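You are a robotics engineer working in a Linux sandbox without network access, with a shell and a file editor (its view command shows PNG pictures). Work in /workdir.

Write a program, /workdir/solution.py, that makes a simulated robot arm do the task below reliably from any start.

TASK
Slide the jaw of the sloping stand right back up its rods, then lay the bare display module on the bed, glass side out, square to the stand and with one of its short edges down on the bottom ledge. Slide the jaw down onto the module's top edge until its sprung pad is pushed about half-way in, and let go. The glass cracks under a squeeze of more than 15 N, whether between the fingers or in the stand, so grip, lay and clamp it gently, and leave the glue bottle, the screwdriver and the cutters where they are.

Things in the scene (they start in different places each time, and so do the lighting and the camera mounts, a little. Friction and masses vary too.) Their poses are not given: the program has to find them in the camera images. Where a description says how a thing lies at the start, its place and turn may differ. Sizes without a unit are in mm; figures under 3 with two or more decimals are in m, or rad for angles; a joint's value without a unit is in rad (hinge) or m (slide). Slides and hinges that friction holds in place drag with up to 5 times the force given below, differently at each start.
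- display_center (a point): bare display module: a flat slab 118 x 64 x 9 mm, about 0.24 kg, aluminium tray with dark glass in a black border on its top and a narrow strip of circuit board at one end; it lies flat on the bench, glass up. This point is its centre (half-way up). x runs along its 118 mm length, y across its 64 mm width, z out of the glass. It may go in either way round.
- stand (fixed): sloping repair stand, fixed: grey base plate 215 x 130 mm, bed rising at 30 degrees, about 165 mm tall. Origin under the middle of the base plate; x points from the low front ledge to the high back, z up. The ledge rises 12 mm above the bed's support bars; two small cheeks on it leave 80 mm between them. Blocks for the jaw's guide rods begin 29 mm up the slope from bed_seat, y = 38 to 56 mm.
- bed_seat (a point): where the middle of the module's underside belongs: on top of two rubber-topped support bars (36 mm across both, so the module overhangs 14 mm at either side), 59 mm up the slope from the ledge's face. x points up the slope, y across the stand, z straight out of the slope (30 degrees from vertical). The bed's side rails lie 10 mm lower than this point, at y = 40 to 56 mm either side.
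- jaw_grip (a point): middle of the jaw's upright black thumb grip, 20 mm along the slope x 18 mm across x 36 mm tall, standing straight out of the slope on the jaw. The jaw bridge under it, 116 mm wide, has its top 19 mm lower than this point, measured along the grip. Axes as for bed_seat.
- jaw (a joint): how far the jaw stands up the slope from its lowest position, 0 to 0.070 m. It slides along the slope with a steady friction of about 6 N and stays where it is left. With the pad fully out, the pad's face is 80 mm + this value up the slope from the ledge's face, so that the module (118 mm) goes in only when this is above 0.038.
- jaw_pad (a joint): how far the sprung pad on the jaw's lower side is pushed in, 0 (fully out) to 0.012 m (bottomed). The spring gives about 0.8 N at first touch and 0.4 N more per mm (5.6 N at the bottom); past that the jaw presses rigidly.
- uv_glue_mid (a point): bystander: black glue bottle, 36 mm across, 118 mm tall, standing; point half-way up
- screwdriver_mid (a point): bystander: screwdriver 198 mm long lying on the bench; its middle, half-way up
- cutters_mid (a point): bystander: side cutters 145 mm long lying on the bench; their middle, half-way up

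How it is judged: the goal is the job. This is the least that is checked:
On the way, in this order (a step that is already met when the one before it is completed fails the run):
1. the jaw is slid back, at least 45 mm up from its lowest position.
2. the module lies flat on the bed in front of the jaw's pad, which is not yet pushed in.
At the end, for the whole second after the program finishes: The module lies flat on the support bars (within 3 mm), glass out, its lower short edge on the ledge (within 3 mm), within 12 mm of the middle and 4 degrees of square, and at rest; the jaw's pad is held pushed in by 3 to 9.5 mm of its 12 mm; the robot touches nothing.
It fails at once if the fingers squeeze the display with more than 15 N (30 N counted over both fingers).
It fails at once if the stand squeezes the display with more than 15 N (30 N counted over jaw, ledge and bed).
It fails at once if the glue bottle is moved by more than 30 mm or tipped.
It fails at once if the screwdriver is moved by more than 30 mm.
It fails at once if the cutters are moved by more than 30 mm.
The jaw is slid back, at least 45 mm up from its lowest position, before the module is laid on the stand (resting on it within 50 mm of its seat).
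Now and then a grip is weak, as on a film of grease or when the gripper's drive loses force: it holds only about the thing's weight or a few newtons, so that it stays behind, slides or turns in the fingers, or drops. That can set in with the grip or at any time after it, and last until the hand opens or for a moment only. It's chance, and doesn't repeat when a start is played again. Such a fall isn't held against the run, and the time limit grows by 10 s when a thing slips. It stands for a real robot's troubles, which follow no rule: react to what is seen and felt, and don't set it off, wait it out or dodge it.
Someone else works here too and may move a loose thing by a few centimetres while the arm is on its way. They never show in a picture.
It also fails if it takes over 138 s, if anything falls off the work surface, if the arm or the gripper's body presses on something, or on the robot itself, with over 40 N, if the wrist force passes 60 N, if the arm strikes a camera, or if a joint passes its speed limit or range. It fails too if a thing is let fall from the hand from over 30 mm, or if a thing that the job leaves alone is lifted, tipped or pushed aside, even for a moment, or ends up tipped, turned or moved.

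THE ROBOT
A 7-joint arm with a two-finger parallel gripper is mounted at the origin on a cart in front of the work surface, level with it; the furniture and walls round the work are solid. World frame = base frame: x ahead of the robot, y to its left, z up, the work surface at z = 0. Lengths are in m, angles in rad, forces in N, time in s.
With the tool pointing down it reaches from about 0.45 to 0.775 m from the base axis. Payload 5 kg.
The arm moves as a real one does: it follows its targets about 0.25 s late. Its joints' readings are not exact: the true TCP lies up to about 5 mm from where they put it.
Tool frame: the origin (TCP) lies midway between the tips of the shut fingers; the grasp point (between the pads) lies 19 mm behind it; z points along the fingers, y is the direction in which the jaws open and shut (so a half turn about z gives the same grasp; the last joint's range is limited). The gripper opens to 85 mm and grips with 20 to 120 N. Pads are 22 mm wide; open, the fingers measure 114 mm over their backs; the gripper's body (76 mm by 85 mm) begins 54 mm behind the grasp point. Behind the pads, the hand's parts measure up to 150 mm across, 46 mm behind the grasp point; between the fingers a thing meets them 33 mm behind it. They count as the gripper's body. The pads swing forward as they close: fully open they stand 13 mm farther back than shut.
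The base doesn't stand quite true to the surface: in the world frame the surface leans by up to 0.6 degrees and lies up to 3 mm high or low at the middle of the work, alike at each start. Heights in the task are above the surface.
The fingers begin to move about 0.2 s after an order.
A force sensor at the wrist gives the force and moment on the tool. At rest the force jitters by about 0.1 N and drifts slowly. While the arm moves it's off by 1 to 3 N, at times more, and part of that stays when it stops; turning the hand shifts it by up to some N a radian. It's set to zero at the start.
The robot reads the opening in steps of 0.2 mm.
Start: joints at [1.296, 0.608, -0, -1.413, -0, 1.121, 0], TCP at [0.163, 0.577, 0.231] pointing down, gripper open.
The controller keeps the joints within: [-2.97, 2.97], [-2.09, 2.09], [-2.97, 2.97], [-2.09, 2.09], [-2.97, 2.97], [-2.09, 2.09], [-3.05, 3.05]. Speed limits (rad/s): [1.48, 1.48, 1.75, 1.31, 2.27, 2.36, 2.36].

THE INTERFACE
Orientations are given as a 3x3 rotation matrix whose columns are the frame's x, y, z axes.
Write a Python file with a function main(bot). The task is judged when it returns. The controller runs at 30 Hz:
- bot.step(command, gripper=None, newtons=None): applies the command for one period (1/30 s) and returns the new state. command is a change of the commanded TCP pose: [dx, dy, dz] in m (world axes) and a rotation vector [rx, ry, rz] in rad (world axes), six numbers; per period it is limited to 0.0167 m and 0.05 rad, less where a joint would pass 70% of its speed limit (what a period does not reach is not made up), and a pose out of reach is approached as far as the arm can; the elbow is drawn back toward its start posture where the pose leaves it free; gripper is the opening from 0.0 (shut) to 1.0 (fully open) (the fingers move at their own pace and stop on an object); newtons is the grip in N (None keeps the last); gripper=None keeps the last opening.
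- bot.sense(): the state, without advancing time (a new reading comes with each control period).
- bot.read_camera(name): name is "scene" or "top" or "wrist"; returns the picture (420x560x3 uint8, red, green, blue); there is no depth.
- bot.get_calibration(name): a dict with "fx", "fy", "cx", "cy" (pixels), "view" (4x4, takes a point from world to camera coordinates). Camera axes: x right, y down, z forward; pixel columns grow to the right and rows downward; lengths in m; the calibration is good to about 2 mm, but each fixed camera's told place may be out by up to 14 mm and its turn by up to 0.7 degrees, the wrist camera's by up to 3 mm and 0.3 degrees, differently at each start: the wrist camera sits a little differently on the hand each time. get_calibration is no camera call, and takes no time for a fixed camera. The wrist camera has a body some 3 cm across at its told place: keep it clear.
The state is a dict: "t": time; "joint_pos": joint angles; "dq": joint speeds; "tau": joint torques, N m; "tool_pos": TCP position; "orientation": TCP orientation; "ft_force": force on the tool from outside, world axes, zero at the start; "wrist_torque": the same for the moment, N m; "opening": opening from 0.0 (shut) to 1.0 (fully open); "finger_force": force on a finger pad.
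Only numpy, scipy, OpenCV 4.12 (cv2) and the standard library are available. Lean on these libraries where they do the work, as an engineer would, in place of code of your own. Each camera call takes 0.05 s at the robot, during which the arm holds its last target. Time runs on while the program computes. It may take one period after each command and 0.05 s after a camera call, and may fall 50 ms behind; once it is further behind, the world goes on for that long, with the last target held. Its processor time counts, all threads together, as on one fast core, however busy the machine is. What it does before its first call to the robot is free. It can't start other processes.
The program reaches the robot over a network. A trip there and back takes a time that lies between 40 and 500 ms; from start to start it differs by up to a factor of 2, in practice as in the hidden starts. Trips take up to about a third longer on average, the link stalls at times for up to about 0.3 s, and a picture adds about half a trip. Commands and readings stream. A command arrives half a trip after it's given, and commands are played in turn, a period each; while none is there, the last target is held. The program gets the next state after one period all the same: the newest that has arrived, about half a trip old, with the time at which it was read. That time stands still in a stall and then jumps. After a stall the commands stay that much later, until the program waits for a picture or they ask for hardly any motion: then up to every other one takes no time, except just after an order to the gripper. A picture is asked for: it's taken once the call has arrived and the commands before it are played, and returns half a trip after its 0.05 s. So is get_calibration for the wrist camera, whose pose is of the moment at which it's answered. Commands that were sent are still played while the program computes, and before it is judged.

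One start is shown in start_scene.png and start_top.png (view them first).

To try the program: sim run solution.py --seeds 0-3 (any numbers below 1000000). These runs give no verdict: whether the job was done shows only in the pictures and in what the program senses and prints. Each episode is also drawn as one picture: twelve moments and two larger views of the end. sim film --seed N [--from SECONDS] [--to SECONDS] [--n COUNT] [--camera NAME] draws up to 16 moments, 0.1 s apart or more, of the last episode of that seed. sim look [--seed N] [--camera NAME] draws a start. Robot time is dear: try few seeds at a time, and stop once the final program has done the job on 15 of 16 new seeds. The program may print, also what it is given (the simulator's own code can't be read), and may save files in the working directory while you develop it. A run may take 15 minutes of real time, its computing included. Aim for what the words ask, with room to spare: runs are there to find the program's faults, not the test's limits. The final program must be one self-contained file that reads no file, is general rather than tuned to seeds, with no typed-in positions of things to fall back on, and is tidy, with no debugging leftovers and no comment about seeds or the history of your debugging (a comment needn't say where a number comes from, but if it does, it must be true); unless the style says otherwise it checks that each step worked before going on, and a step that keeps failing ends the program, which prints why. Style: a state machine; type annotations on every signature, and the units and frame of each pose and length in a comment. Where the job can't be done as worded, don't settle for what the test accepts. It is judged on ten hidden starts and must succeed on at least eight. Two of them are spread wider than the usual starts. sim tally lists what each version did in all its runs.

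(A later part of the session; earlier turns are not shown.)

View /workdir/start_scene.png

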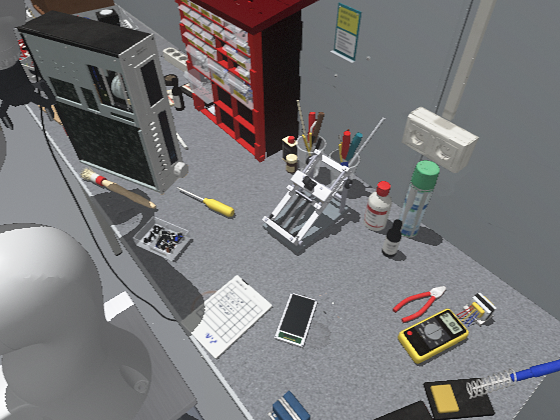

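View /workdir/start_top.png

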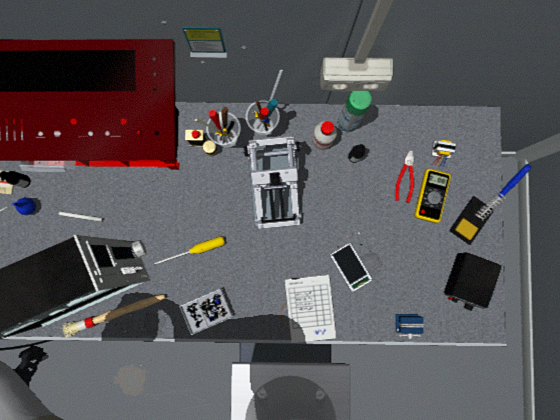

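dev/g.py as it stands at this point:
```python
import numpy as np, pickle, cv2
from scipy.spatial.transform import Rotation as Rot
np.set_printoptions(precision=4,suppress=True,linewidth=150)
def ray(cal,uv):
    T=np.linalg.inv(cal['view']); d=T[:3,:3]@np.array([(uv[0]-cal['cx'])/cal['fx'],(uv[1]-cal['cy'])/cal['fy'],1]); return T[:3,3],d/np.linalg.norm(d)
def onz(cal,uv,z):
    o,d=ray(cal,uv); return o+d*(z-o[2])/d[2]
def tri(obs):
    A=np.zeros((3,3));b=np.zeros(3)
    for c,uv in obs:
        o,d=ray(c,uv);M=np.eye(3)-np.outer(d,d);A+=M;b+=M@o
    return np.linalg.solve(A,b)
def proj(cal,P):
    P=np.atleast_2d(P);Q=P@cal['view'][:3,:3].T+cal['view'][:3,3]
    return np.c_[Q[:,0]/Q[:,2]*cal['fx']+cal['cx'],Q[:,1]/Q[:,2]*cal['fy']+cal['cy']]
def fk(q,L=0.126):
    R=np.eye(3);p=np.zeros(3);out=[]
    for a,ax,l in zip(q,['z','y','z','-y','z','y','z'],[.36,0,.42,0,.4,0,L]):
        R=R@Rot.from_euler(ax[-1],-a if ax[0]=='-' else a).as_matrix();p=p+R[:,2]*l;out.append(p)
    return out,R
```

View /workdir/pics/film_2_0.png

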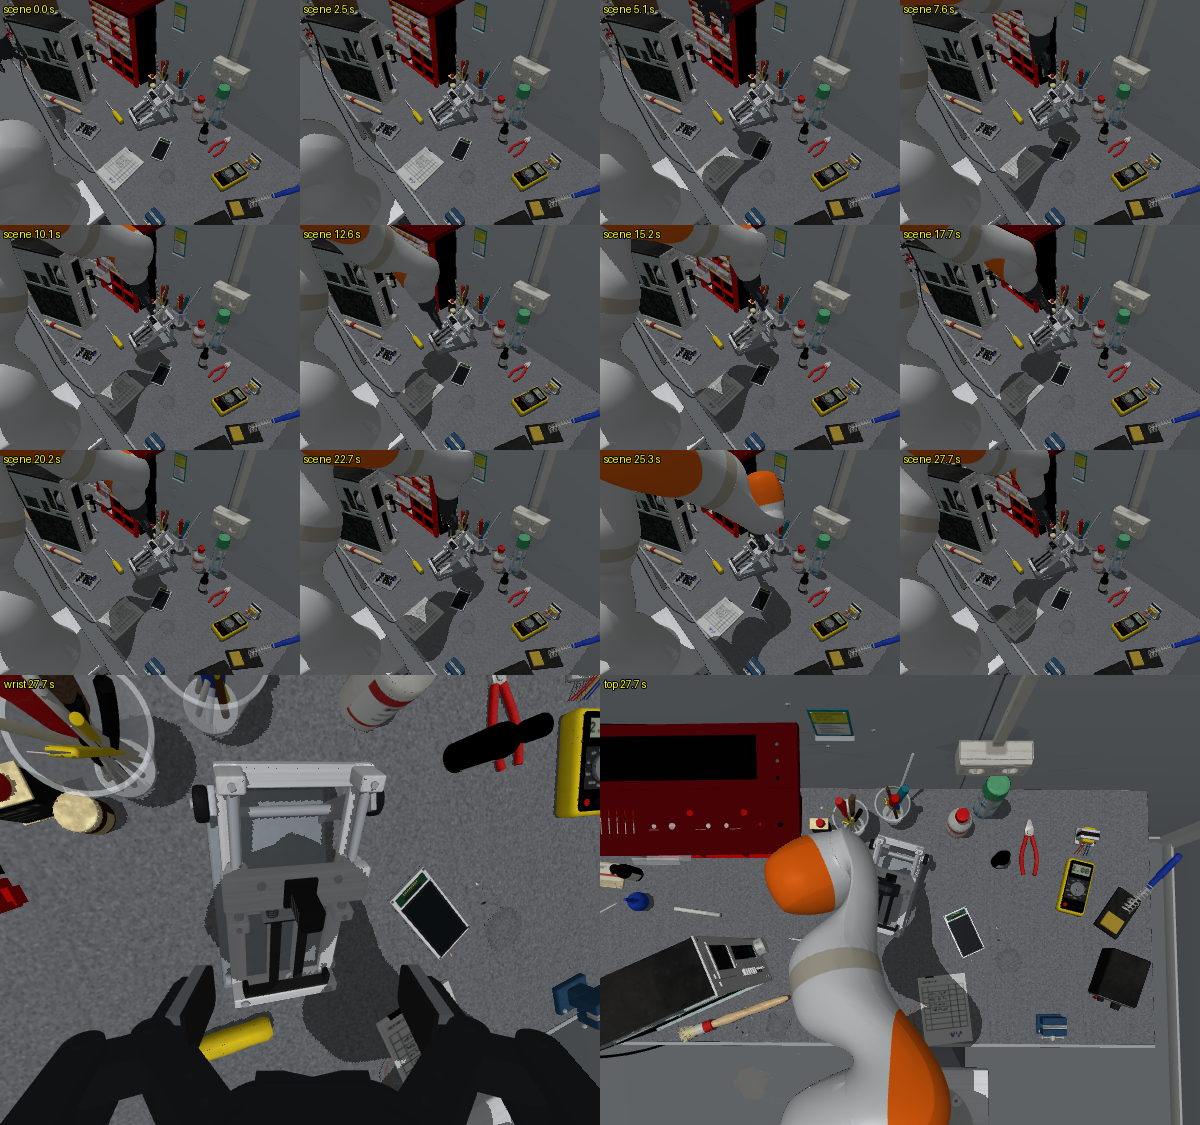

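```bash
cd /workdir; (cat dev/lib.py; cat <<'E'
def main(bot):
    a=A(bot)
    def pic():a.pic();a.save('p1')
    a.move([.14,.50,.52],v=.25);a.move([.5,.1,.48],tool(0),v=.3)
    a.move([.55,.1,.30],tool(-16));pic()
    a.move([.58,.09,.22],tool(-16,15));pic()
    a.move([.53,.11,.15],tool(-16,15));pic()
    a.move([.64,.08,.22],tool(-16,15));pic()
    a.move([.56,.09,.20],tool(-16,30));pic()
    a.move([.58,.04,.22],tool(-16,10,25));pic()
    a.move([.58,.02,.16],tool(-16,10,35));pic()
    a.move([.56,.05,.24],tool(-16,0));a.move([.57,.05,.22],tool(-106,0,0));pic()
    a.move([.57,.0,.16],tool(-106,-20,0));pic()
    a.move([.50,-.1,.22],tool(0,0));pic()
    a.move([.49,-.1,.1],tool(25,-15));pic()
    a.move([.49,-.1,.05],tool(25,-15));pic()
    for g in [.8,.75,.4,0]:
        a.step(g=g,n=20);a.wait(.6);pic();print(a.s['opening'],a.s['finger_force'])
E
) > dev/p1.py; sim run dev/p1.py --seeds 0
python3 -c "
from dev.g import *
l,p=pickle.load(open('data/p1.pkl','rb'))
im=[x[0][...,::-1] for x in p]
cv2.imwrite('pics/t.png',np.vstack([np.hstack(im[i:i+4]) for i in range(0,16,4)]))
o=pickle.load(open('data/p0.pkl','rb'))
t=o['top'][1];c=o['scene'][1]
print(onz(c,(512/2,(1145-840)/2),0),[onz(t,(360/2,345/2),z) for z in (0.3,.4,.45,.5)])
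"
```

View /workdir/pics/t.png

```text
seed 0: ran (59.89 s)
  peaks (forces smoothed over 0.04 s; joint_speed as a share of its limit): {'wrist_N': 1.44, 'joint_speed': 0.68}
  printed:
    0 8.2 err [ 0.0076 -0.0172 -0.0074] [-0.      0.002   0.0007] q [ 0.3   0.46 -0.17 -1.47  0.08  1.22  0.4 ] F [ 4.3 -5.5  0.1]
    1 10.8 err [ 0.0086  0.0135 -0.0029] [0.0012 0.0011 0.0028] q [ 0.34  0.47 -0.16 -1.71 -0.07  0.74  0.53] F [ 3.8 -5.6  1.4]
    2 13.4 err [ 0.0044 -0.0097 -0.0099] [-0.0005  0.0025  0.0018] q [ 0.41  0.5  -0.16 -1.89 -0.12  0.54  0.65] F [ 3.9 -5.4  1.5]
    3 16.4 err [-0.0033  0.0014 -0.0191] [0.0002 0.0044 0.0017] q [ 0.25  0.58 -0.1  -1.52 -0.08  0.81  0.5 ] F [ 3.7 -5.5  1.1]
    4 18.9 err [ 3.8027 -0.5384  0.9114] [ 0.1669  0.6704 -0.0161] q [ 0.59  0.42 -0.35 -1.97 -0.37  0.37  0.89] F [ 3.6 -5.6  2.4]
    5 22.4 err [ 2.4701  2.3862 -0.6232] [-1.6496 -0.0732 -0.2497] q [-0.35  0.48  0.3  -1.76  0.37  0.69 -0.11] F [ 4.  -4.9  1.1]
    6 24.9 err [ 2.486   2.3633 -0.6027] [-1.6332 -0.0759 -0.3441] q [-0.58  0.66  0.45 -1.8   0.56  0.61 -0.46] F [ 3.9 -5.3  1.1]
    7 32.7 err [ 2.4591  2.3913 -0.6182] [-0.0104  1.6526  0.2461] q [ 0.18  0.59 -0.13 -1.48  0.08  1.1   1.88] F [-2.  -9.4  0.1]
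    8 35.5 err [ 2.4647  2.3932 -0.6049] [-0.06    1.4788  0.7738] q [-0.24  0.65  0.1  -1.62  0.36  0.9   1.45] F [-1.8 -9.1 -1.3]
    9 42.2 err [ 2.4743  2.3962 -0.6089] [-1.5841 -0.4657  0.2461] q [-0.28  0.43  0.14 -1.73 -0.1   0.97 -0.11] F [ 4.  -3.8 -0.2]
    10 45.5 err [ 2.4632  2.3832 -0.6243] [-1.1331 -1.0411  0.6474] q [-0.14  0.73  0.05 -1.64 -0.22  1.   -0.4 ] F [ 2.9 -2.5 -1.2]
    11 47.8 err [ 2.4763  2.4069 -0.6073] [-1.1328 -1.0425  0.6512] q [-0.1   0.82 -0.01 -1.64 -0.19  0.9  -0.41] F [ 3.  -1.9 -1. ]
    12 50.5 err [ 2.463   2.3839 -0.6202] [-1.133  -1.041   0.6482] q [-0.08  0.82 -0.04 -1.64 -0.16  0.9  -0.44] F [ 3.1 -2.2 -1.1]
    0.8009367681498829 0.0
    13 53.0 err [ 2.4527  2.3827 -0.6148] [-1.1336 -1.0411  0.6457] q [-0.06  0.82 -0.06 -1.64 -0.14  0.9  -0.45] F [ 3.2 -2.1 -1.1]
    0.750351288056206 0.0
    14 55.5 err [ 2.4599  2.3847 -0.6143] [-1.1334 -1.0408  0.6481] q [-0.06  0.82 -0.07 -1.64 -0.13  0.9  -0.46] F [ 3.4 -2.3 -1.3]
    0.39906323185011705 0.0
    15 58.1 err [ 2.4697  2.4142 -0.6131] [-1.1319 -1.0424  0.6488] q [-0.05  0.82 -0.07 -1.64 -0.13  0.9  -0.46] F [ 3.3 -2.4 -1.1]
    0.0 0.0
seed 0 drawn, picture: /workdir/pics/film_3_0.png
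1 run
[0.6947 0.3342 0.    ] [array([0.6437, 0.2694, 0.3   ]), array([0.6277, 0.252 , 0.4   ]), array([0.6197, 0.2433, 0.45  ]), array([0.6117, 0.2346, 0.5   ])]
```

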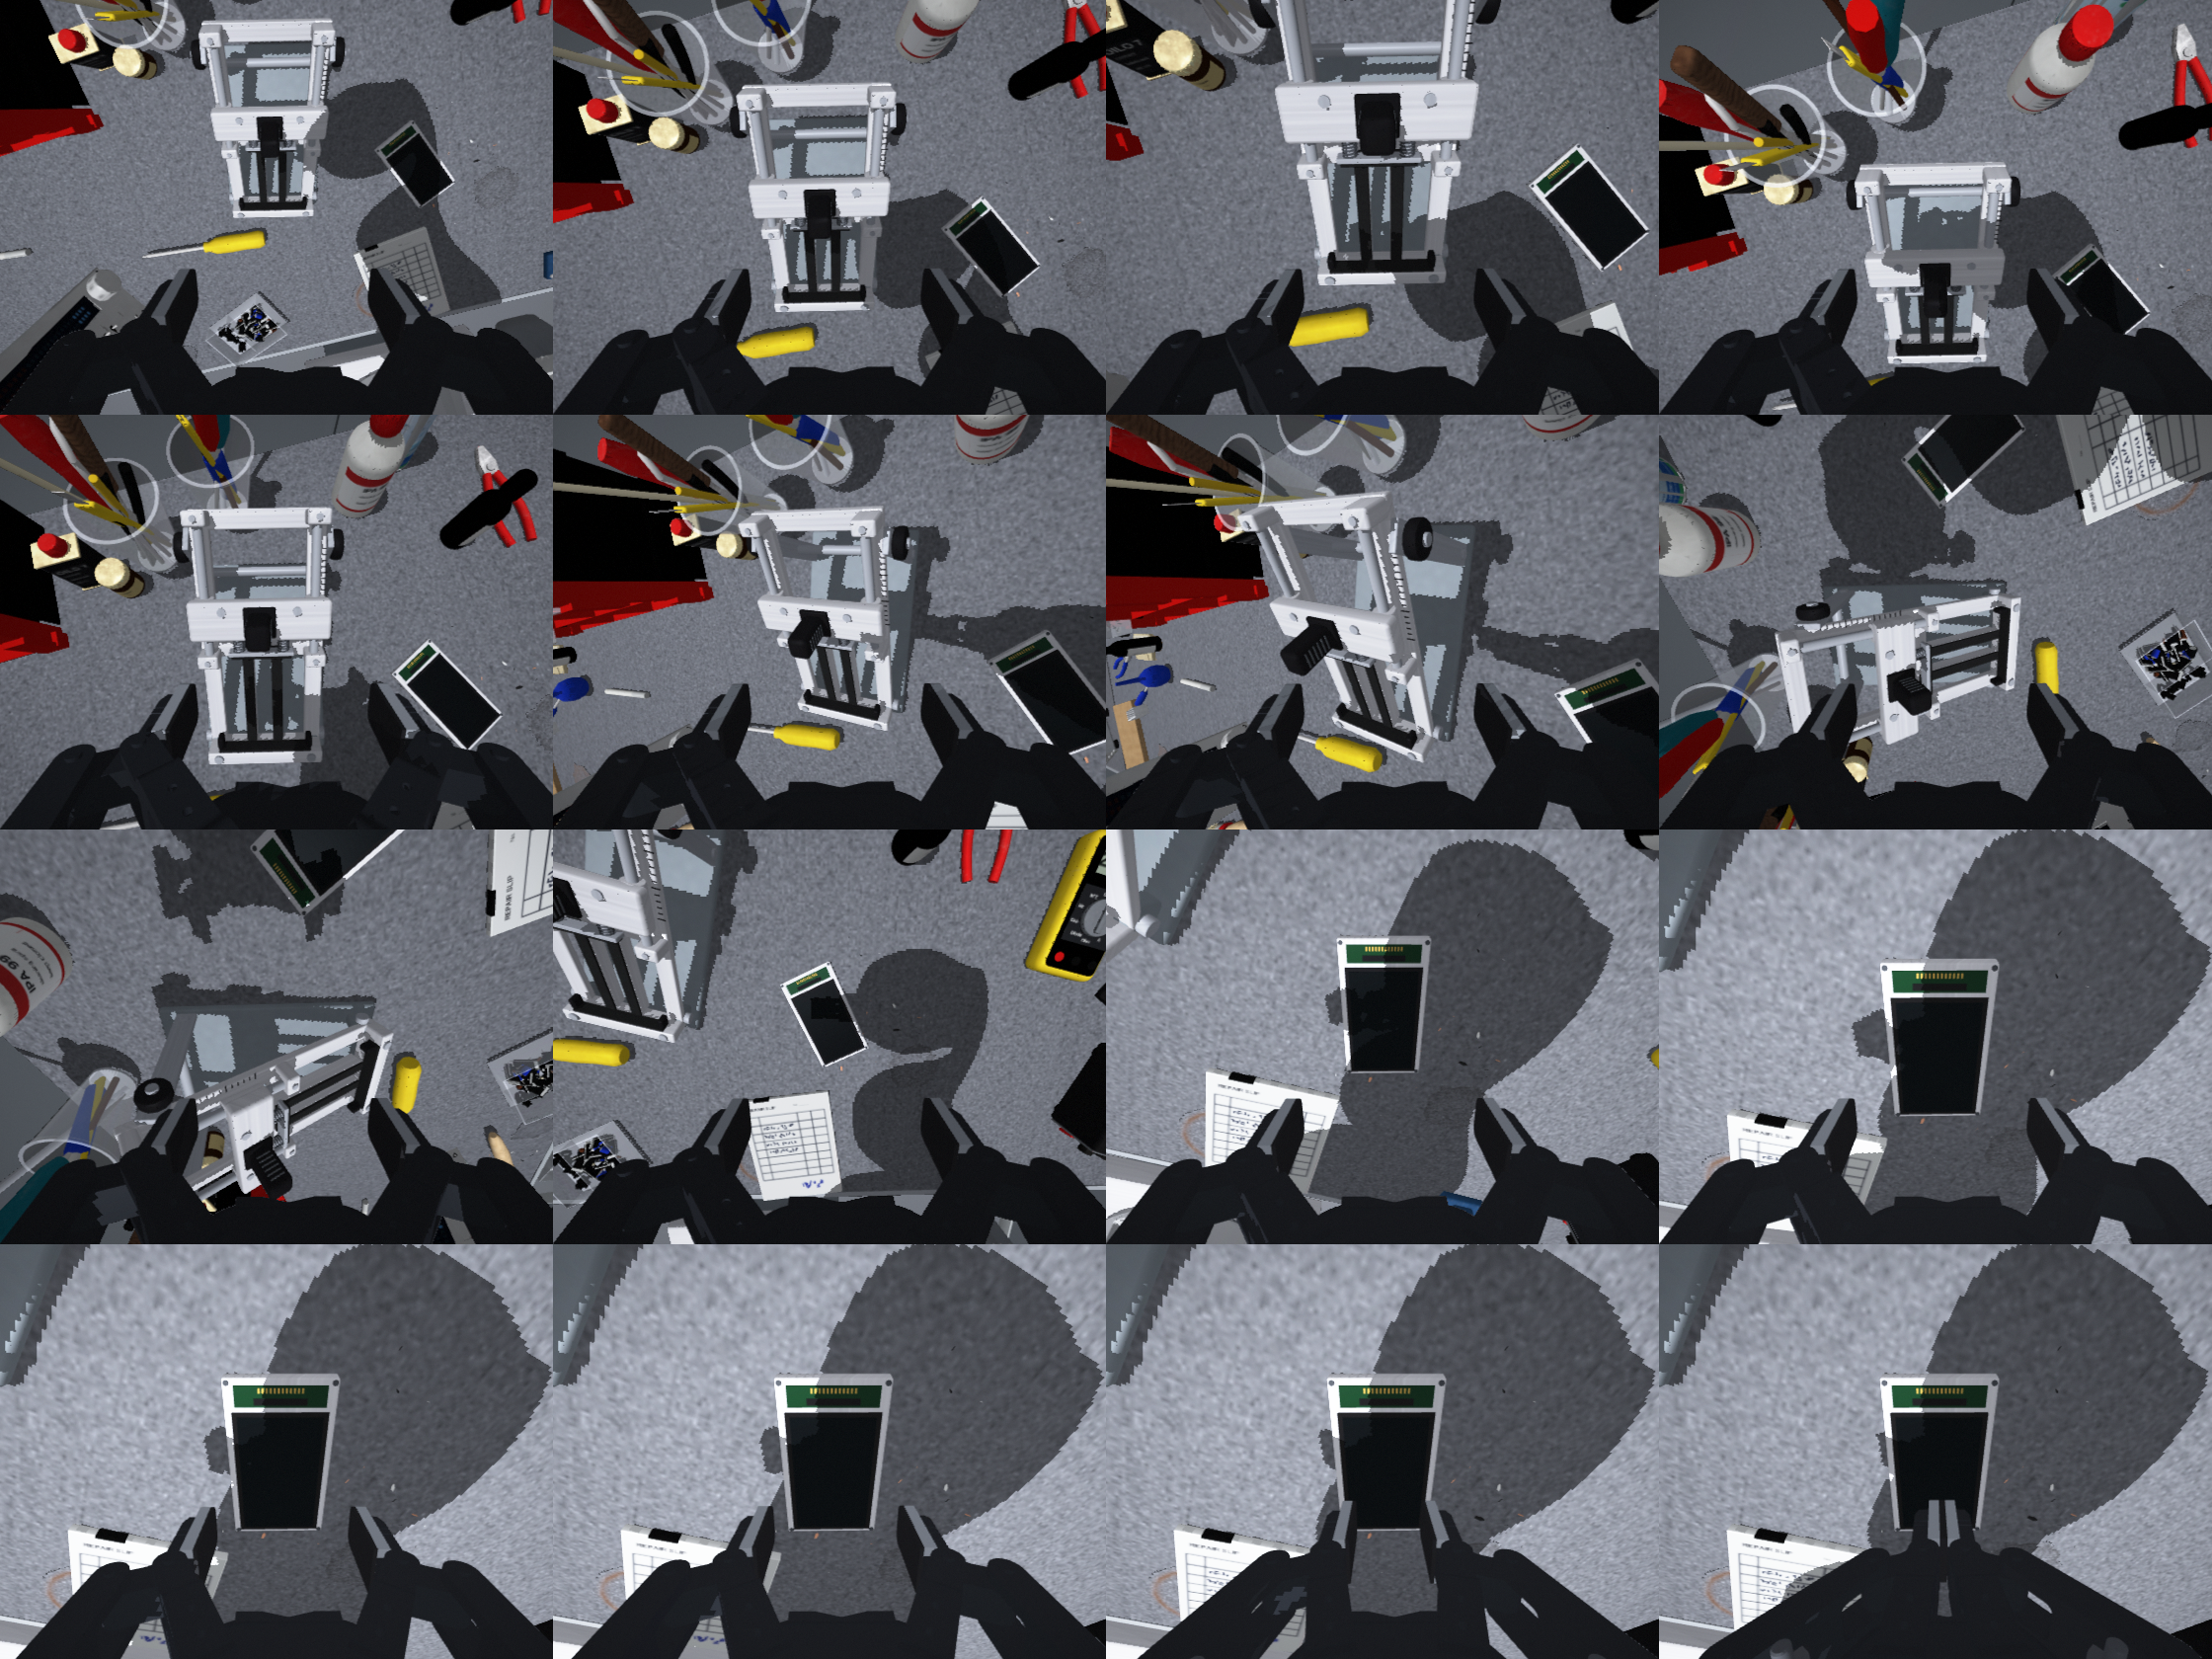

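```bash
cd /workdir; python3 -c "
from dev.g import *
l,p=pickle.load(open('data/p1.pkl','rb'))
def z(i,x0,y0,w,h,k):
    im=p[i][0][y0:y0+h,x0:x0+w,::-1]; im=(255*(im/255.)**.6).astype(np.uint8)
    return cv2.resize(im,None,fx=k,fy=k,interpolation=cv2.INTER_CUBIC)
cv2.imwrite('pics/a.png',z(2,150,0,260,300,5))
cv2.imwrite('pics/b.png',z(6,120,70,280,300,5))
o=pickle.load(open('data/p0.pkl','rb'))
t=o['top'][1];c=o['scene'][1]
print(tri([(t,(179,169)),(c,(240,19))]))
"
```

View /workdir/pics/a.png

View /workdir/pics/b.png

```text
[0.6215 0.2443 0.4644]
```

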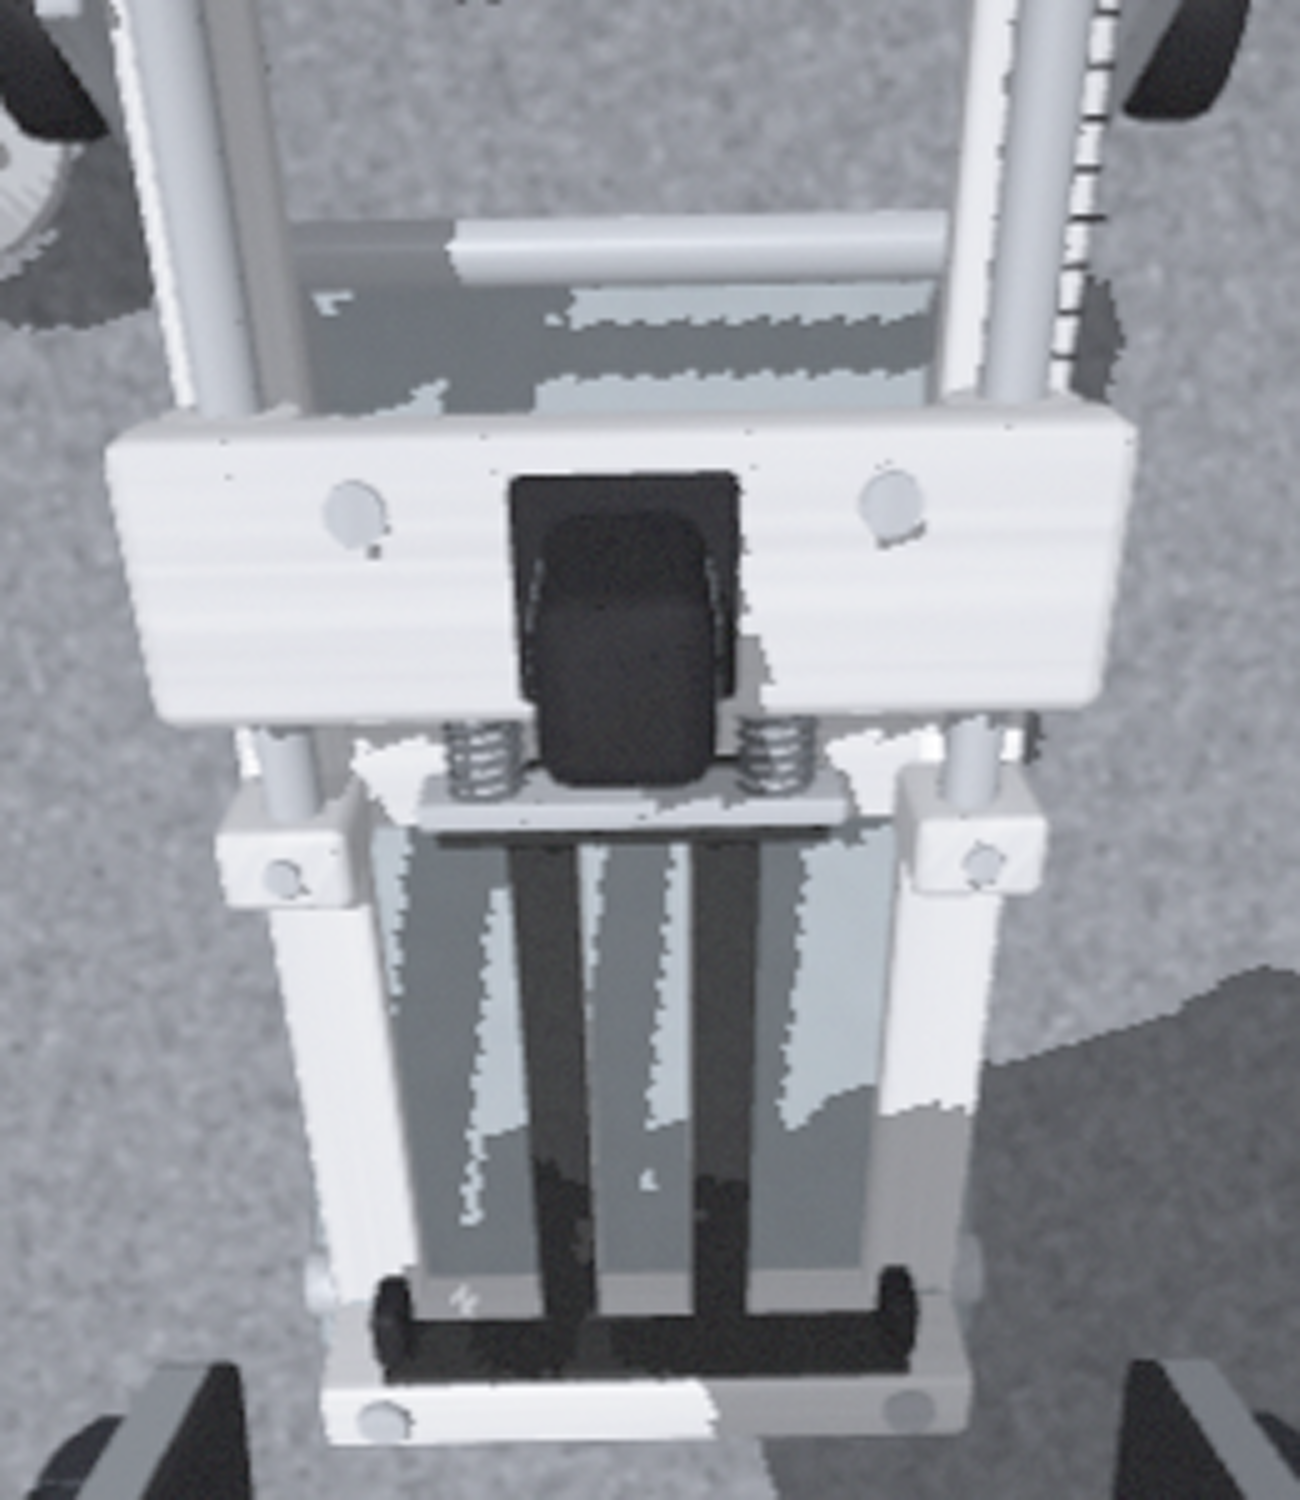

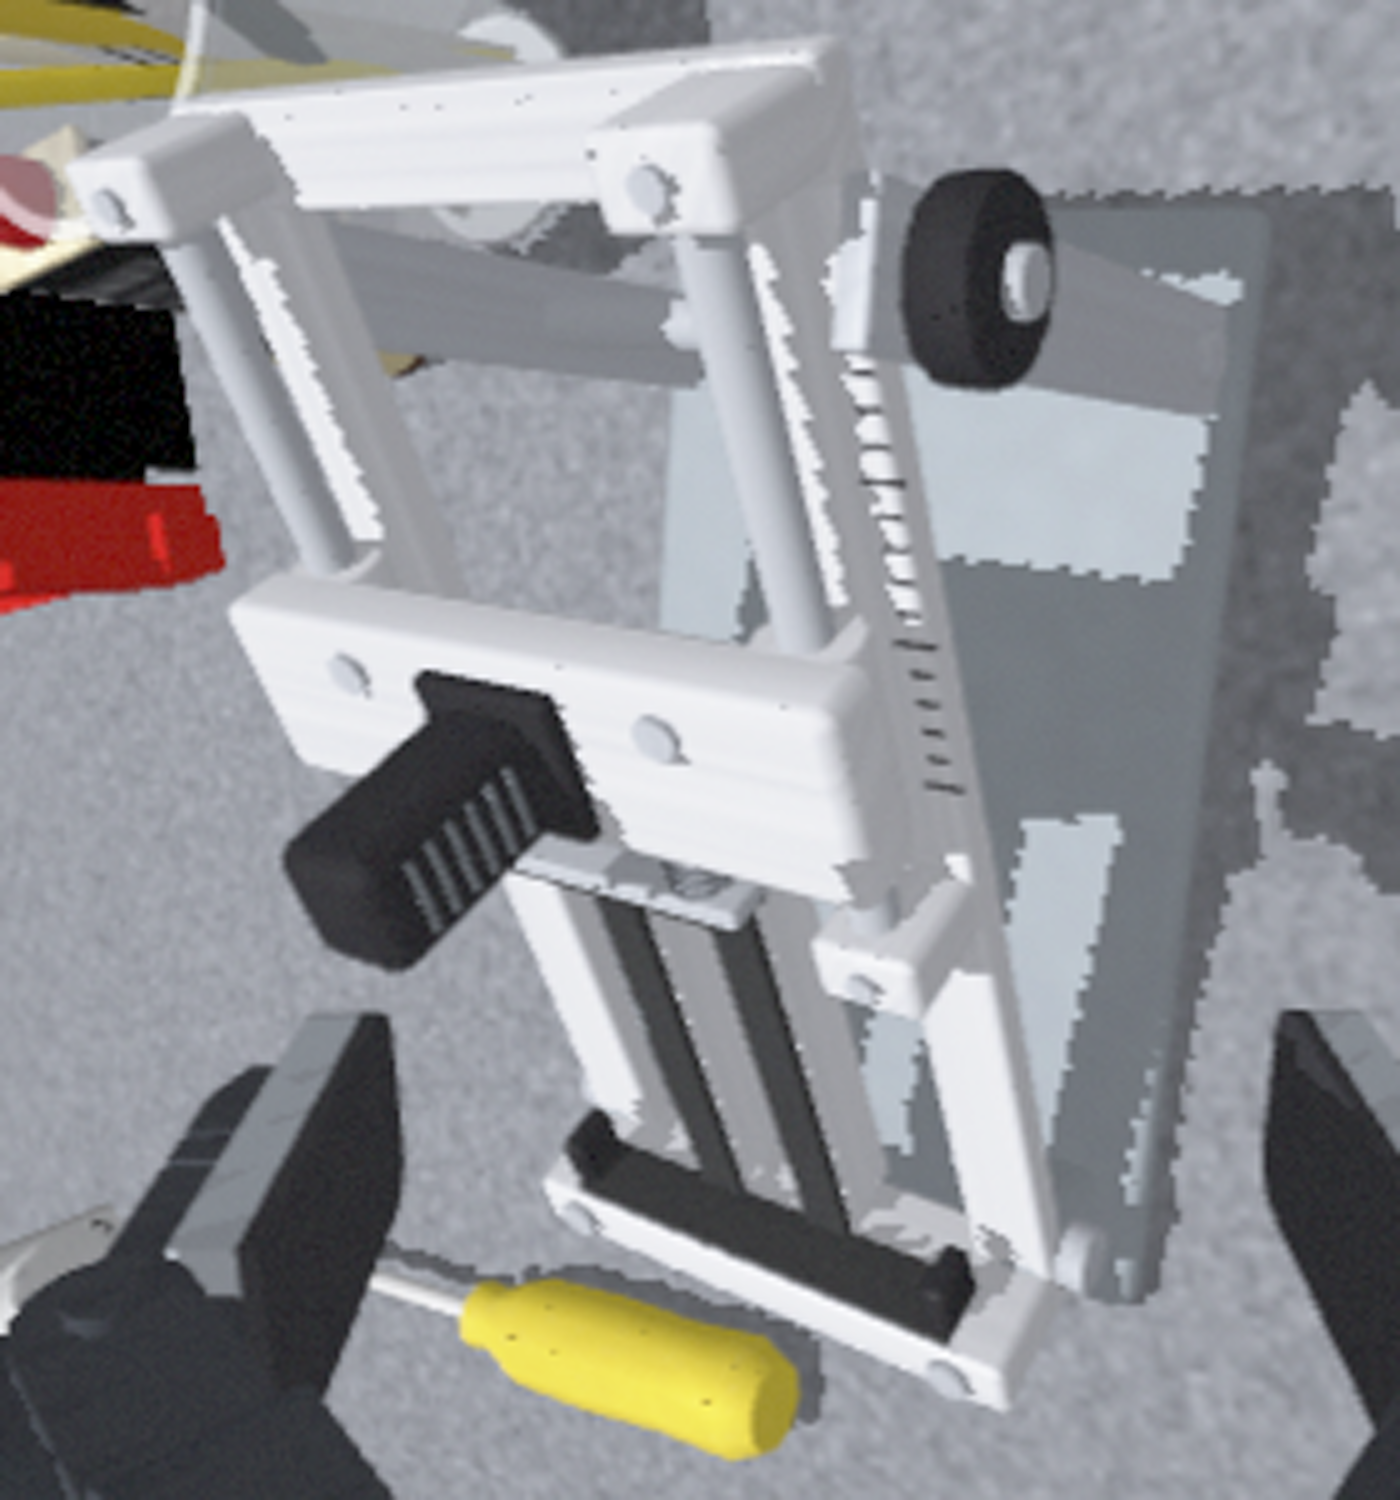

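```bash
cd /workdir; cat > dev/m1.py <<'E'
from g import *
l,p=pickle.load(open('data/p1.pkl','rb'))
fa=lambda x,y:(150+(x+.5)/5-.5,(y+.5)/5-.5);fb=lambda x,y:(120+(x+.5)/5-.5,70+(y+.5)/5-.5)
pts=dict(lsL=((383,1420),(577,1217)),lsR=((910,1410),(947,1379)),blR=((982,862),(862,988)),bsL=((354,512),(345,672)),bsR=((891,503),(655,738)),gUL=((511,478),(418,674)),gUR=((738,472),(552,695)),gLR=((733,697),(598,836)),ledR=((909,1374),(948,1343)),bUL=((107,447),(230,607)),bUR=((1133,428),(828,715)),bLR=((1098,700),(850,895)),barRR=((747,1312),(850,1232)),barLR=((598,1316),(745,1192)),padR=((845,820),(742,925)),lwR=((968,1432),(1005,1408)),lwL=((328,1444),(545,1190)))
P={k:tri([(p[2][1],fa(*a)),(p[6][1],fb(*b))]) for k,(a,b) in pts.items()}
y=P['lsL']-P['lsR']+P['bUL']-P['bUR'];print(y);yaw=np.arctan2(-y[0],y[1]);print(np.degrees(yaw))
R=Rot.from_euler('ZY',[yaw,-np.pi/6]).as_matrix()
o=P['ledR']-R@np.array([0,-.045,.012])
print(o)
for k in P:print(k,((P[k]-o)@R*1e3).round(1),(proj(p[2][1],P[k])-fa(*pts[k][0])).round(2))
E
python3 dev/m1.py
```

```text
[0.053  0.1994 0.0013]
-14.882449172920516
[0.5077 0.1195 0.0411]
lsL [-5.4 46.1 15.6] [[0.21 0.35]]
lsR [ -5.9 -45.4  15.3] [[0.26 0.4 ]]
blR [ 98.3 -47.4  14.2] [[0.53 0.84]]
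bsL [148.3  30.5  23.3] [[0.43 0.74]]
bsR [147.9 -30.2  23. ] [[0.48 0.93]]
gUL [151.5  12.5  23.8] [[0.57 1.04]]
gUR [151.5 -12.9  22.6] [[0.48 0.93]]
gLR [125.8 -12.5  23. ] [[0.27 0.48]]
ledR [  0. -45.  12.] [[-0.02 -0.04]]
bUL [155.   57.5  20.7] [[0.76 1.17]]
bUR [154.8 -57.3  19.9] [[0.45 0.91]]
bLR [125.3 -56.4  22.6] [[-0.6  -1.04]]
barRR [  4.2 -17.7   0.4] [[0.07 0.12]]
barLR [ 3.2  8.8 -0. ] [[0.23 0.37]]
padR [105.6 -28.1  15.2] [[0.3 0.5]]
lwR [-12.5 -55.9  13.6] [[-0.28 -0.44]]
lwL [-9.5 58.  13.5] [[-1.45 -2.71]]
```

```bash
cd /workdir; cat > dev/m2.py <<'E'
from g import *
l,p=pickle.load(open('data/p1.pkl','rb'))
def rect(i,o,R,w,ur,vr,k=5):
    u=np.arange(ur[1],ur[0],-1/k);v=np.arange(vr[1],vr[0],-1/k);V,U=np.meshgrid(v,u)
    P=np.c_[U.ravel(),V.ravel(),np.full(U.size,w)]*1e-3@R.T+o
    uv=proj(p[i][1],P).reshape(*U.shape,2).astype(np.float32)
    im=cv2.remap(p[i][0],uv[...,0],uv[...,1],cv2.INTER_CUBIC)[...,::-1];im=(255*(im/255.)**.6).astype(np.uint8).copy()
    for a in range(ur[0],ur[1],10):
        y=int((ur[1]-a)*k);cv2.line(im,(0,y),(im.shape[1],y),(0,200,0),1);cv2.putText(im,str(a),(0,y),0,.4,(0,0,255))
    for a in range(vr[0],vr[1],10):
        x=int((vr[1]-a)*k);cv2.line(im,(x,0),(x,im.shape[0]),(0,200,0),1);cv2.putText(im,str(a),(x,10),0,.4,(0,0,255))
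    return im
R=Rot.from_euler('ZY',[-14.88,-30],degrees=True).as_matrix();o=np.array([0.5077,0.1195,0.0411])
cv2.imwrite('pics/a.png',np.hstack([rect(4,o,R,0,(-20,260),(-80,80),4),rect(1,o,R,-10,(-20,260),(-80,80),4),rect(4,o,R,14,(-20,260),(-80,80),4)]))
R=Rot.from_euler('Z',24,degrees=True).as_matrix();o=np.array([0.5,-.098,0.])
cv2.imwrite('pics/b.png',np.hstack([rect(i,o,R,9,(-80,80),(-50,50),6) for i in (9,10,11)]))
E
python3 dev/m2.py
```

View /workdir/pics/a.png

View /workdir/pics/b.png

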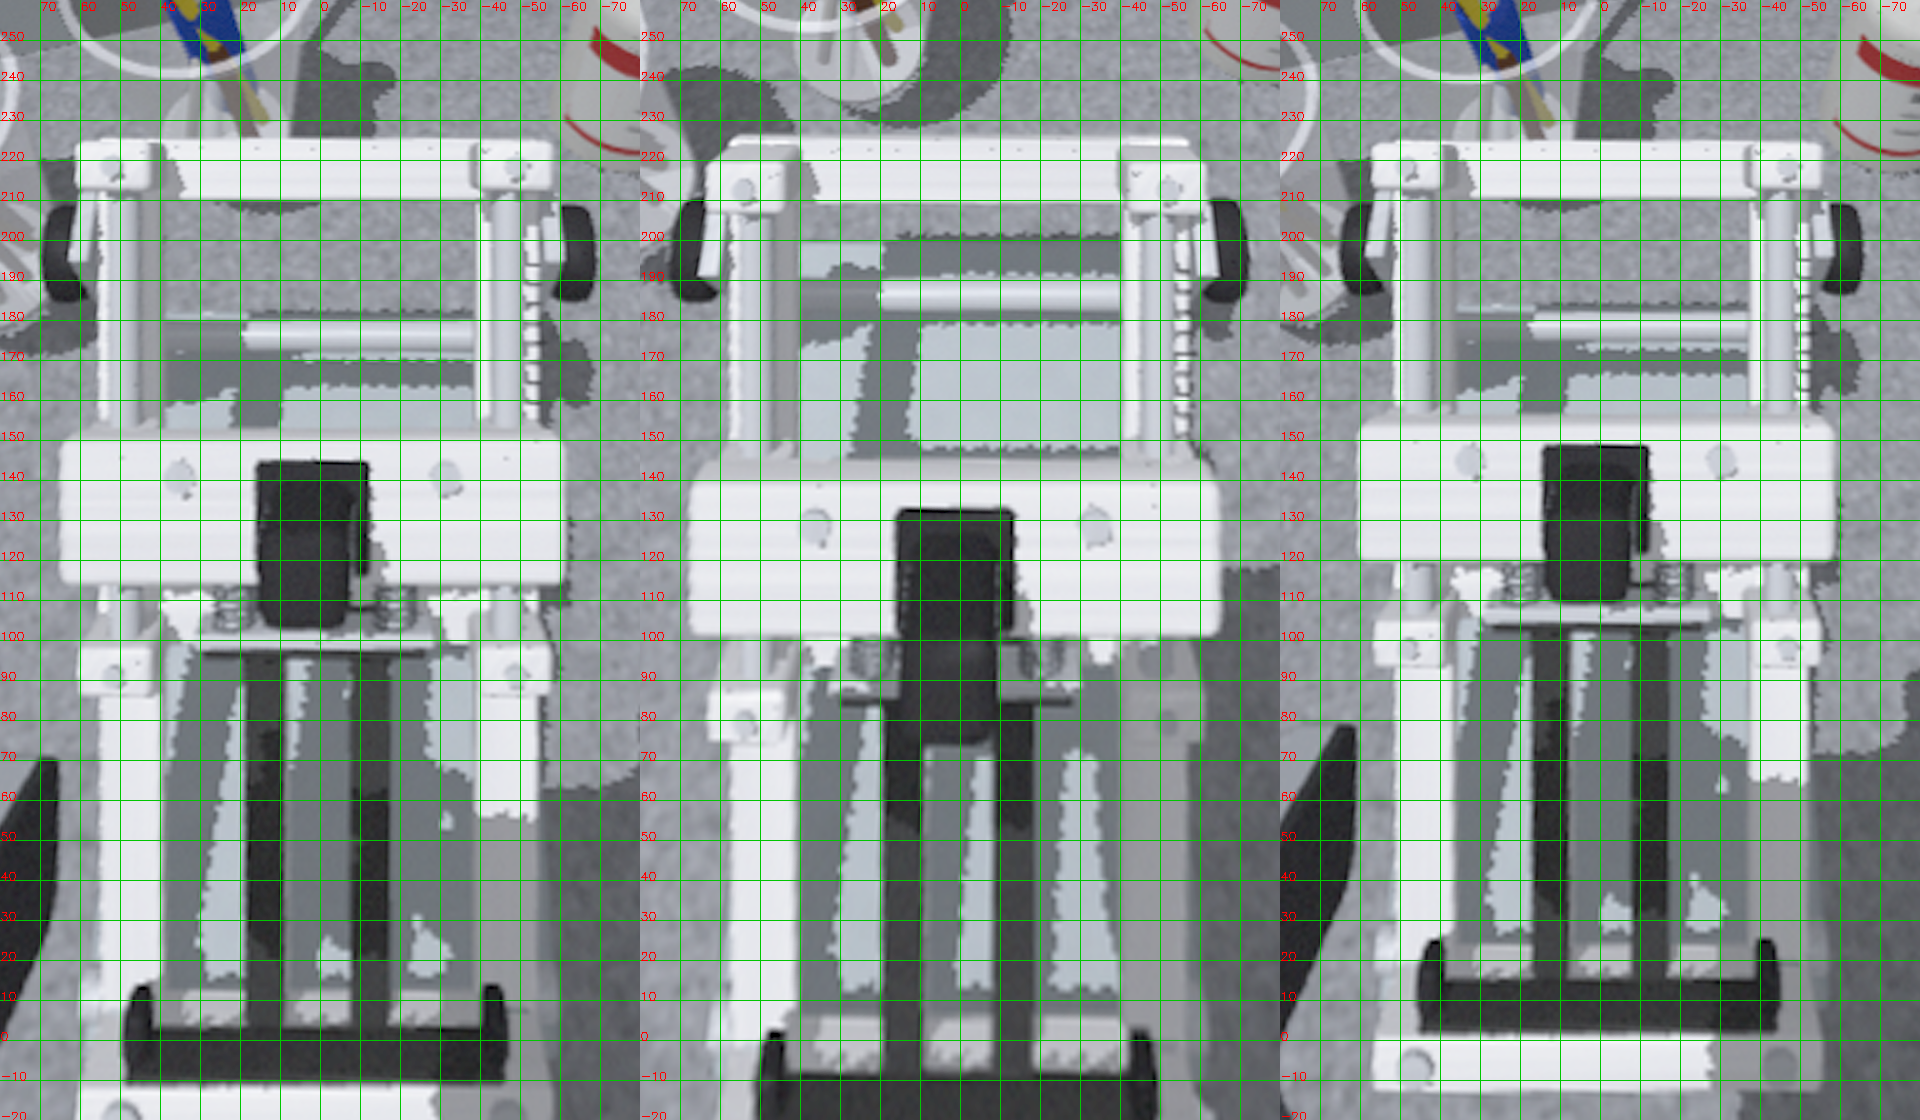

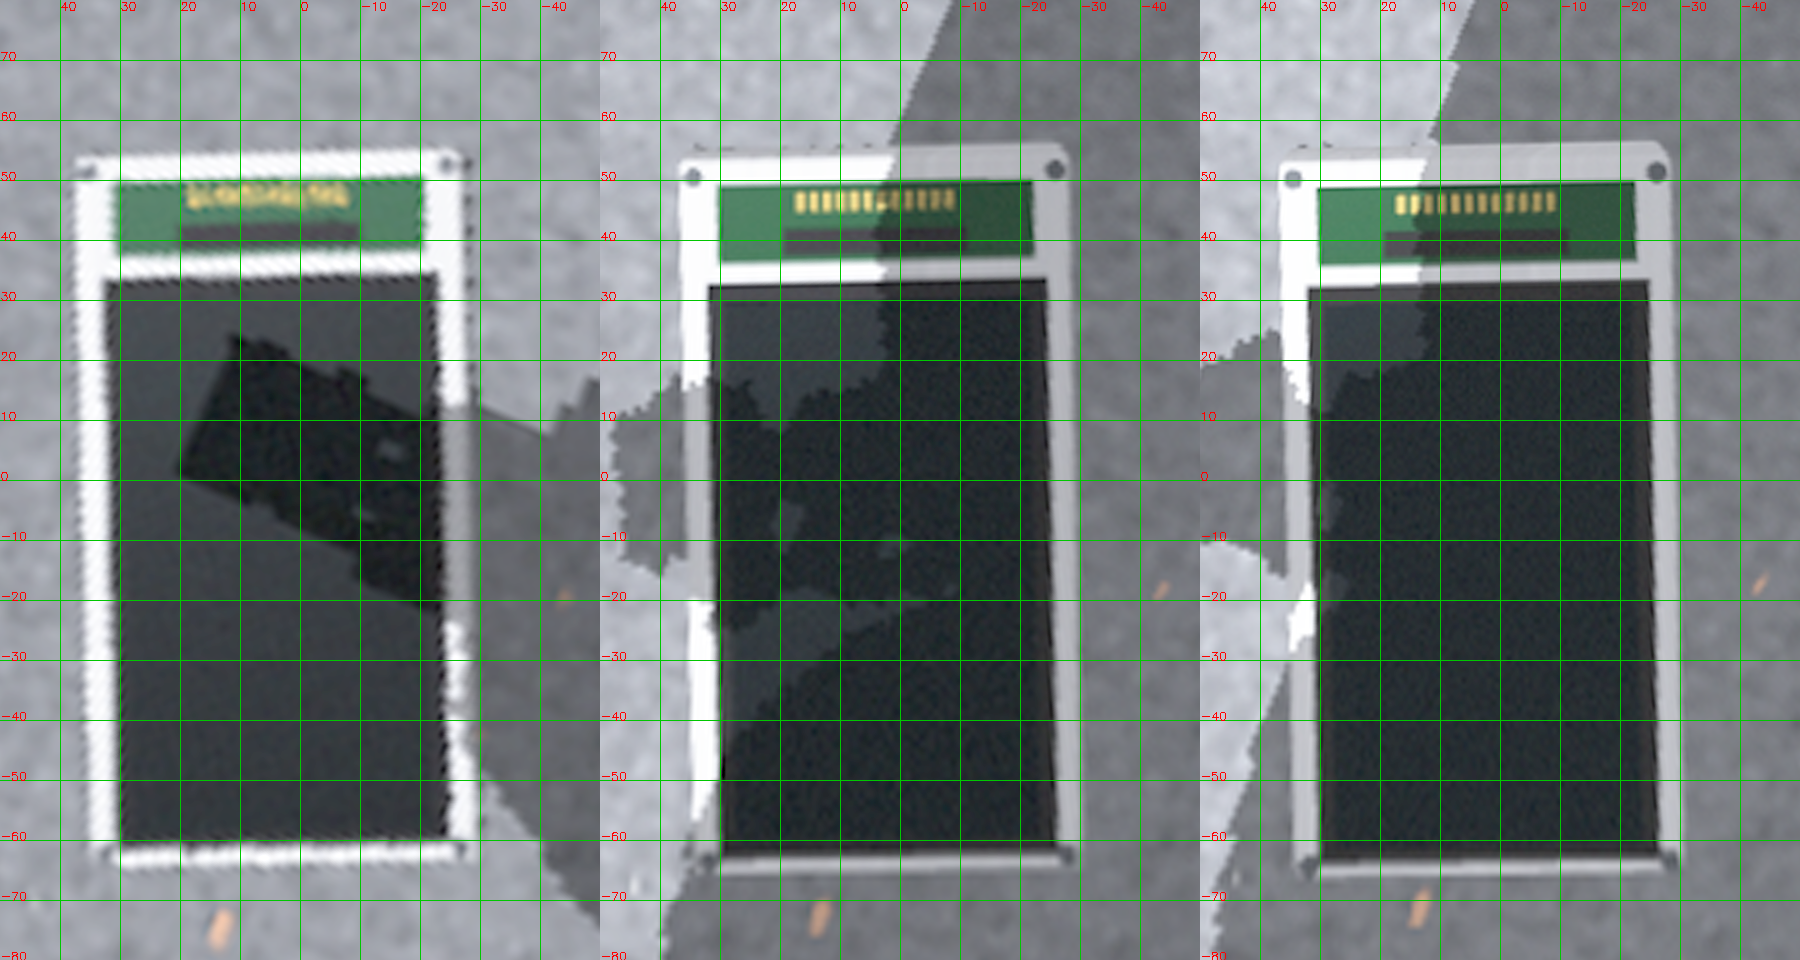

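```bash
cd /workdir; python3 -c "import matplotlib; print(matplotlib.__version__)"; python3 -c "
from dev.g import *
l,p=pickle.load(open('data/p1.pkl','rb'))
for i,s in enumerate(l):
    if 45.4<s['t']<50.5: print(i,round(s['t'],3),(s['cp'][2]*1e3).round(2),(s['tool_pos'][2]*1e3+.61).round(2),s['ft_force'].round(2),round(s['opening']*85,2),s['g'])
"
```

```text
957 45.525 100.0 99.99 [ 2.91 -2.46 -1.19] 85.04 1
958 45.558 99.27 99.99 [ 2.85 -2.51 -1.19] 85.04 1
959 45.558 97.23 99.99 [ 2.85 -2.51 -1.19] 85.04 1
960 45.558 94.1 99.99 [ 2.85 -2.51 -1.19] 85.04 1
961 45.65 90.09 99.99 [ 2.89 -2.27 -1.42] 85.04 1
962 45.683 85.42 100.0 [ 2.6  -2.47 -1.27] 85.04 1
963 45.717 80.32 99.99 [ 3.14 -2.15 -1.24] 85.04 1
964 45.75 75.0 99.99 [ 2.84 -2.45 -1.29] 85.04 1
965 45.792 69.68 100.0 [ 2.85 -2.39 -1.19] 85.04 1
966 45.825 64.58 99.98 [ 3.04 -2.51 -1.18] 85.04 1
967 45.858 59.91 99.99 [ 2.83 -2.31 -1.27] 85.04 1
968 45.892 55.9 100.0 [ 2.81 -2.46 -1.21] 85.04 1
969 45.958 52.77 100.0 [ 3.19 -2.41 -1.47] 85.04 1
970 45.992 50.73 100.0 [ 2.68 -2.36 -1.12] 85.04 1
971 46.025 50.0 99.98 [ 2.7  -2.42 -1.19] 85.04 1
972 46.058 50.0 99.95 [ 2.95 -2.48 -0.7 ] 85.04 1
973 46.092 50.0 99.75 [ 2.84 -2.64 -0.45] 85.04 1
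974 46.125 50.0 99.31 [ 2.6  -2.59 -0.24] 85.04 1
975 46.158 50.0 98.41 [ 2.95 -2.27 -0.46] 85.04 1
976 46.192 50.0 97.03 [ 2.67 -2.64 -0.45] 85.04 1
977 46.225 50.0 95.14 [ 3.02 -2.46 -0.09] 85.04 1
978 46.25 50.0 93.5 [ 3.17 -2.2  -1.08] 85.04 1
979 46.283 50.0 91.23 [ 3.5  -2.76 -0.81] 85.04 1
980 46.317 50.0 88.71 [ 2.88 -2.65 -0.77] 85.04 1
981 46.35 50.0 85.84 [ 2.6  -2.8  -1.28] 85.04 1
982 46.383 50.0 82.61 [ 2.68 -2.06 -0.7 ] 85.04 1
983 46.425 50.0 78.11 [ 3.54 -1.25 -1.86] 85.04 1
984 46.458 50.0 74.43 [ 3.84 -1.44 -1.79] 85.04 1
985 46.492 50.0 70.75 [ 3.33 -0.91 -2.11] 85.04 1
986 46.525 50.0 67.24 [ 3.6  -1.92 -2.42] 85.04 1
987 46.558 50.0 64.15 [ 3.49 -2.14 -1.94] 85.04 1
988 46.592 50.0 61.4 [ 3.36 -2.69 -1.11] 85.04 1
989 46.625 50.0 59.11 [ 3.37 -3.   -2.06] 85.04 1
990 46.658 50.0 57.24 [ 2.88 -1.92 -1.57] 85.04 1
991 46.692 50.0 55.72 [ 2.81 -2.22 -1.72] 85.04 1
992 46.725 50.0 54.5 [ 2.45 -1.87 -1.89] 85.04 1
993 47.842 50.0 50.0 [ 2.97 -1.87 -1.02] 85.04 1
994 47.875 50.0 50.0 [ 3.06 -1.92 -0.97] 85.04 0.8
995 47.967 50.0 50.0 [ 2.92 -2.17 -1.01] 85.04 0.8
996 48.0 50.0 50.0 [ 2.81 -2.23 -1.08] 85.04 0.8
997 48.033 50.0 49.99 [ 3.   -2.2  -1.12] 85.04 0.8
998 48.058 50.0 49.99 [ 3.06 -2.25 -0.86] 85.04 0.8
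999 48.083 50.0 49.99 [ 2.97 -2.15 -1.16] 85.04 0.8
1000 48.117 50.0 50.0 [ 2.78 -1.97 -0.85] 85.04 0.8
1001 48.15 50.0 49.99 [ 2.83 -2.17 -0.83] 85.04 0.8
1002 48.183 50.0 49.99 [ 3.01 -2.1  -1.  ] 85.04 0.8
1003 48.217 50.0 50.0 [ 3.   -1.93 -1.02] 85.04 0.8
1004 48.233 50.0 49.99 [ 2.87 -2.09 -1.02] 85.04 0.8
1005 48.267 50.0 50.0 [ 2.8  -1.95 -0.93] 85.04 0.8
1006 48.3 50.0 49.99 [ 2.91 -2.1  -0.77] 85.04 0.8
1007 48.333 50.0 49.98 [ 3.05 -2.22 -0.76] 85.04 0.8
1008 48.367 50.0 49.99 [ 2.91 -1.97 -1.01] 85.04 0.8
1009 48.433 50.0 50.0 [ 2.95 -2.15 -1.12] 85.04 0.8
1010 48.467 50.0 50.0 [ 3.06 -2.06 -1.06] 85.04 0.8
1011 48.5 50.0 49.99 [ 2.92 -2.3  -1.  ] 85.04 0.8
1012 48.533 50.0 49.99 [ 2.91 -2.16 -1.09] 83.61 0.8
1013 48.558 50.0 50.0 [ 3.11 -2.11 -1.15] 80.5 0.8
1014 48.558 50.0 50.0 [ 3.11 -2.11 -1.15] 80.5 0.8
1015 48.567 50.0 50.0 [ 3.05 -2.06 -0.97] 79.55 0.8
1016 48.6 50.0 50.0 [ 3.19 -2.15 -1.26] 75.01 0.8
1017 48.633 50.0 50.0 [ 3.06 -2.23 -1.1 ] 70.71 0.8
1018 48.667 50.0 50.0 [ 2.94 -1.93 -0.95] 68.32 0.8
1019 48.7 50.0 49.99 [ 3.04 -1.99 -1.  ] 68.08 0.8
1020 48.733 50.0 49.99 [ 2.97 -2.07 -0.89] 68.08 0.8
1021 48.767 50.0 49.98 [ 2.91 -2.13 -1.12] 68.08 0.8
1022 48.8 50.0 50.0 [ 3.07 -2.06 -0.89] 68.08 0.8
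1023 48.833 50.0 50.0 [ 2.93 -2.07 -0.81] 68.08 0.8
1024 48.867 50.0 49.99 [ 3.21 -2.18 -0.81] 68.08 0.8
1025 48.967 50.0 50.0 [ 2.95 -2.07 -1.16] 68.08 0.8
1026 49.0 50.0 49.99 [ 3.12 -2.07 -1.05] 68.08 0.8
1027 49.033 50.0 49.99 [ 2.93 -2.04 -1.03] 68.08 0.8
1028 49.05 50.0 50.0 [ 3.13 -1.99 -1.09] 68.08 0.8
1029 49.083 50.0 50.0 [ 3.06 -2.08 -1.07] 68.08 0.8
1030 49.117 50.0 50.0 [ 3.14 -2.05 -0.79] 68.08 0.8
1031 49.15 50.0 49.99 [ 3.06 -2.22 -0.76] 68.08 0.8
1032 49.183 50.0 49.99 [ 2.97 -1.83 -1.25] 68.08 0.8
1033 49.233 50.0 49.99 [ 3.18 -1.99 -0.88] 68.08 0.8
1034 50.475 50.0 49.99 [ 3.07 -2.18 -1.12] 68.08 0.8
Traceback (most recent call last):
  File "<string>", line 1, in <module>
    import matplotlib; print(matplotlib.__version__)
    ^^^^^^^^^^^^^^^^^
ModuleNotFoundError: No module named 'matplotlib'
```

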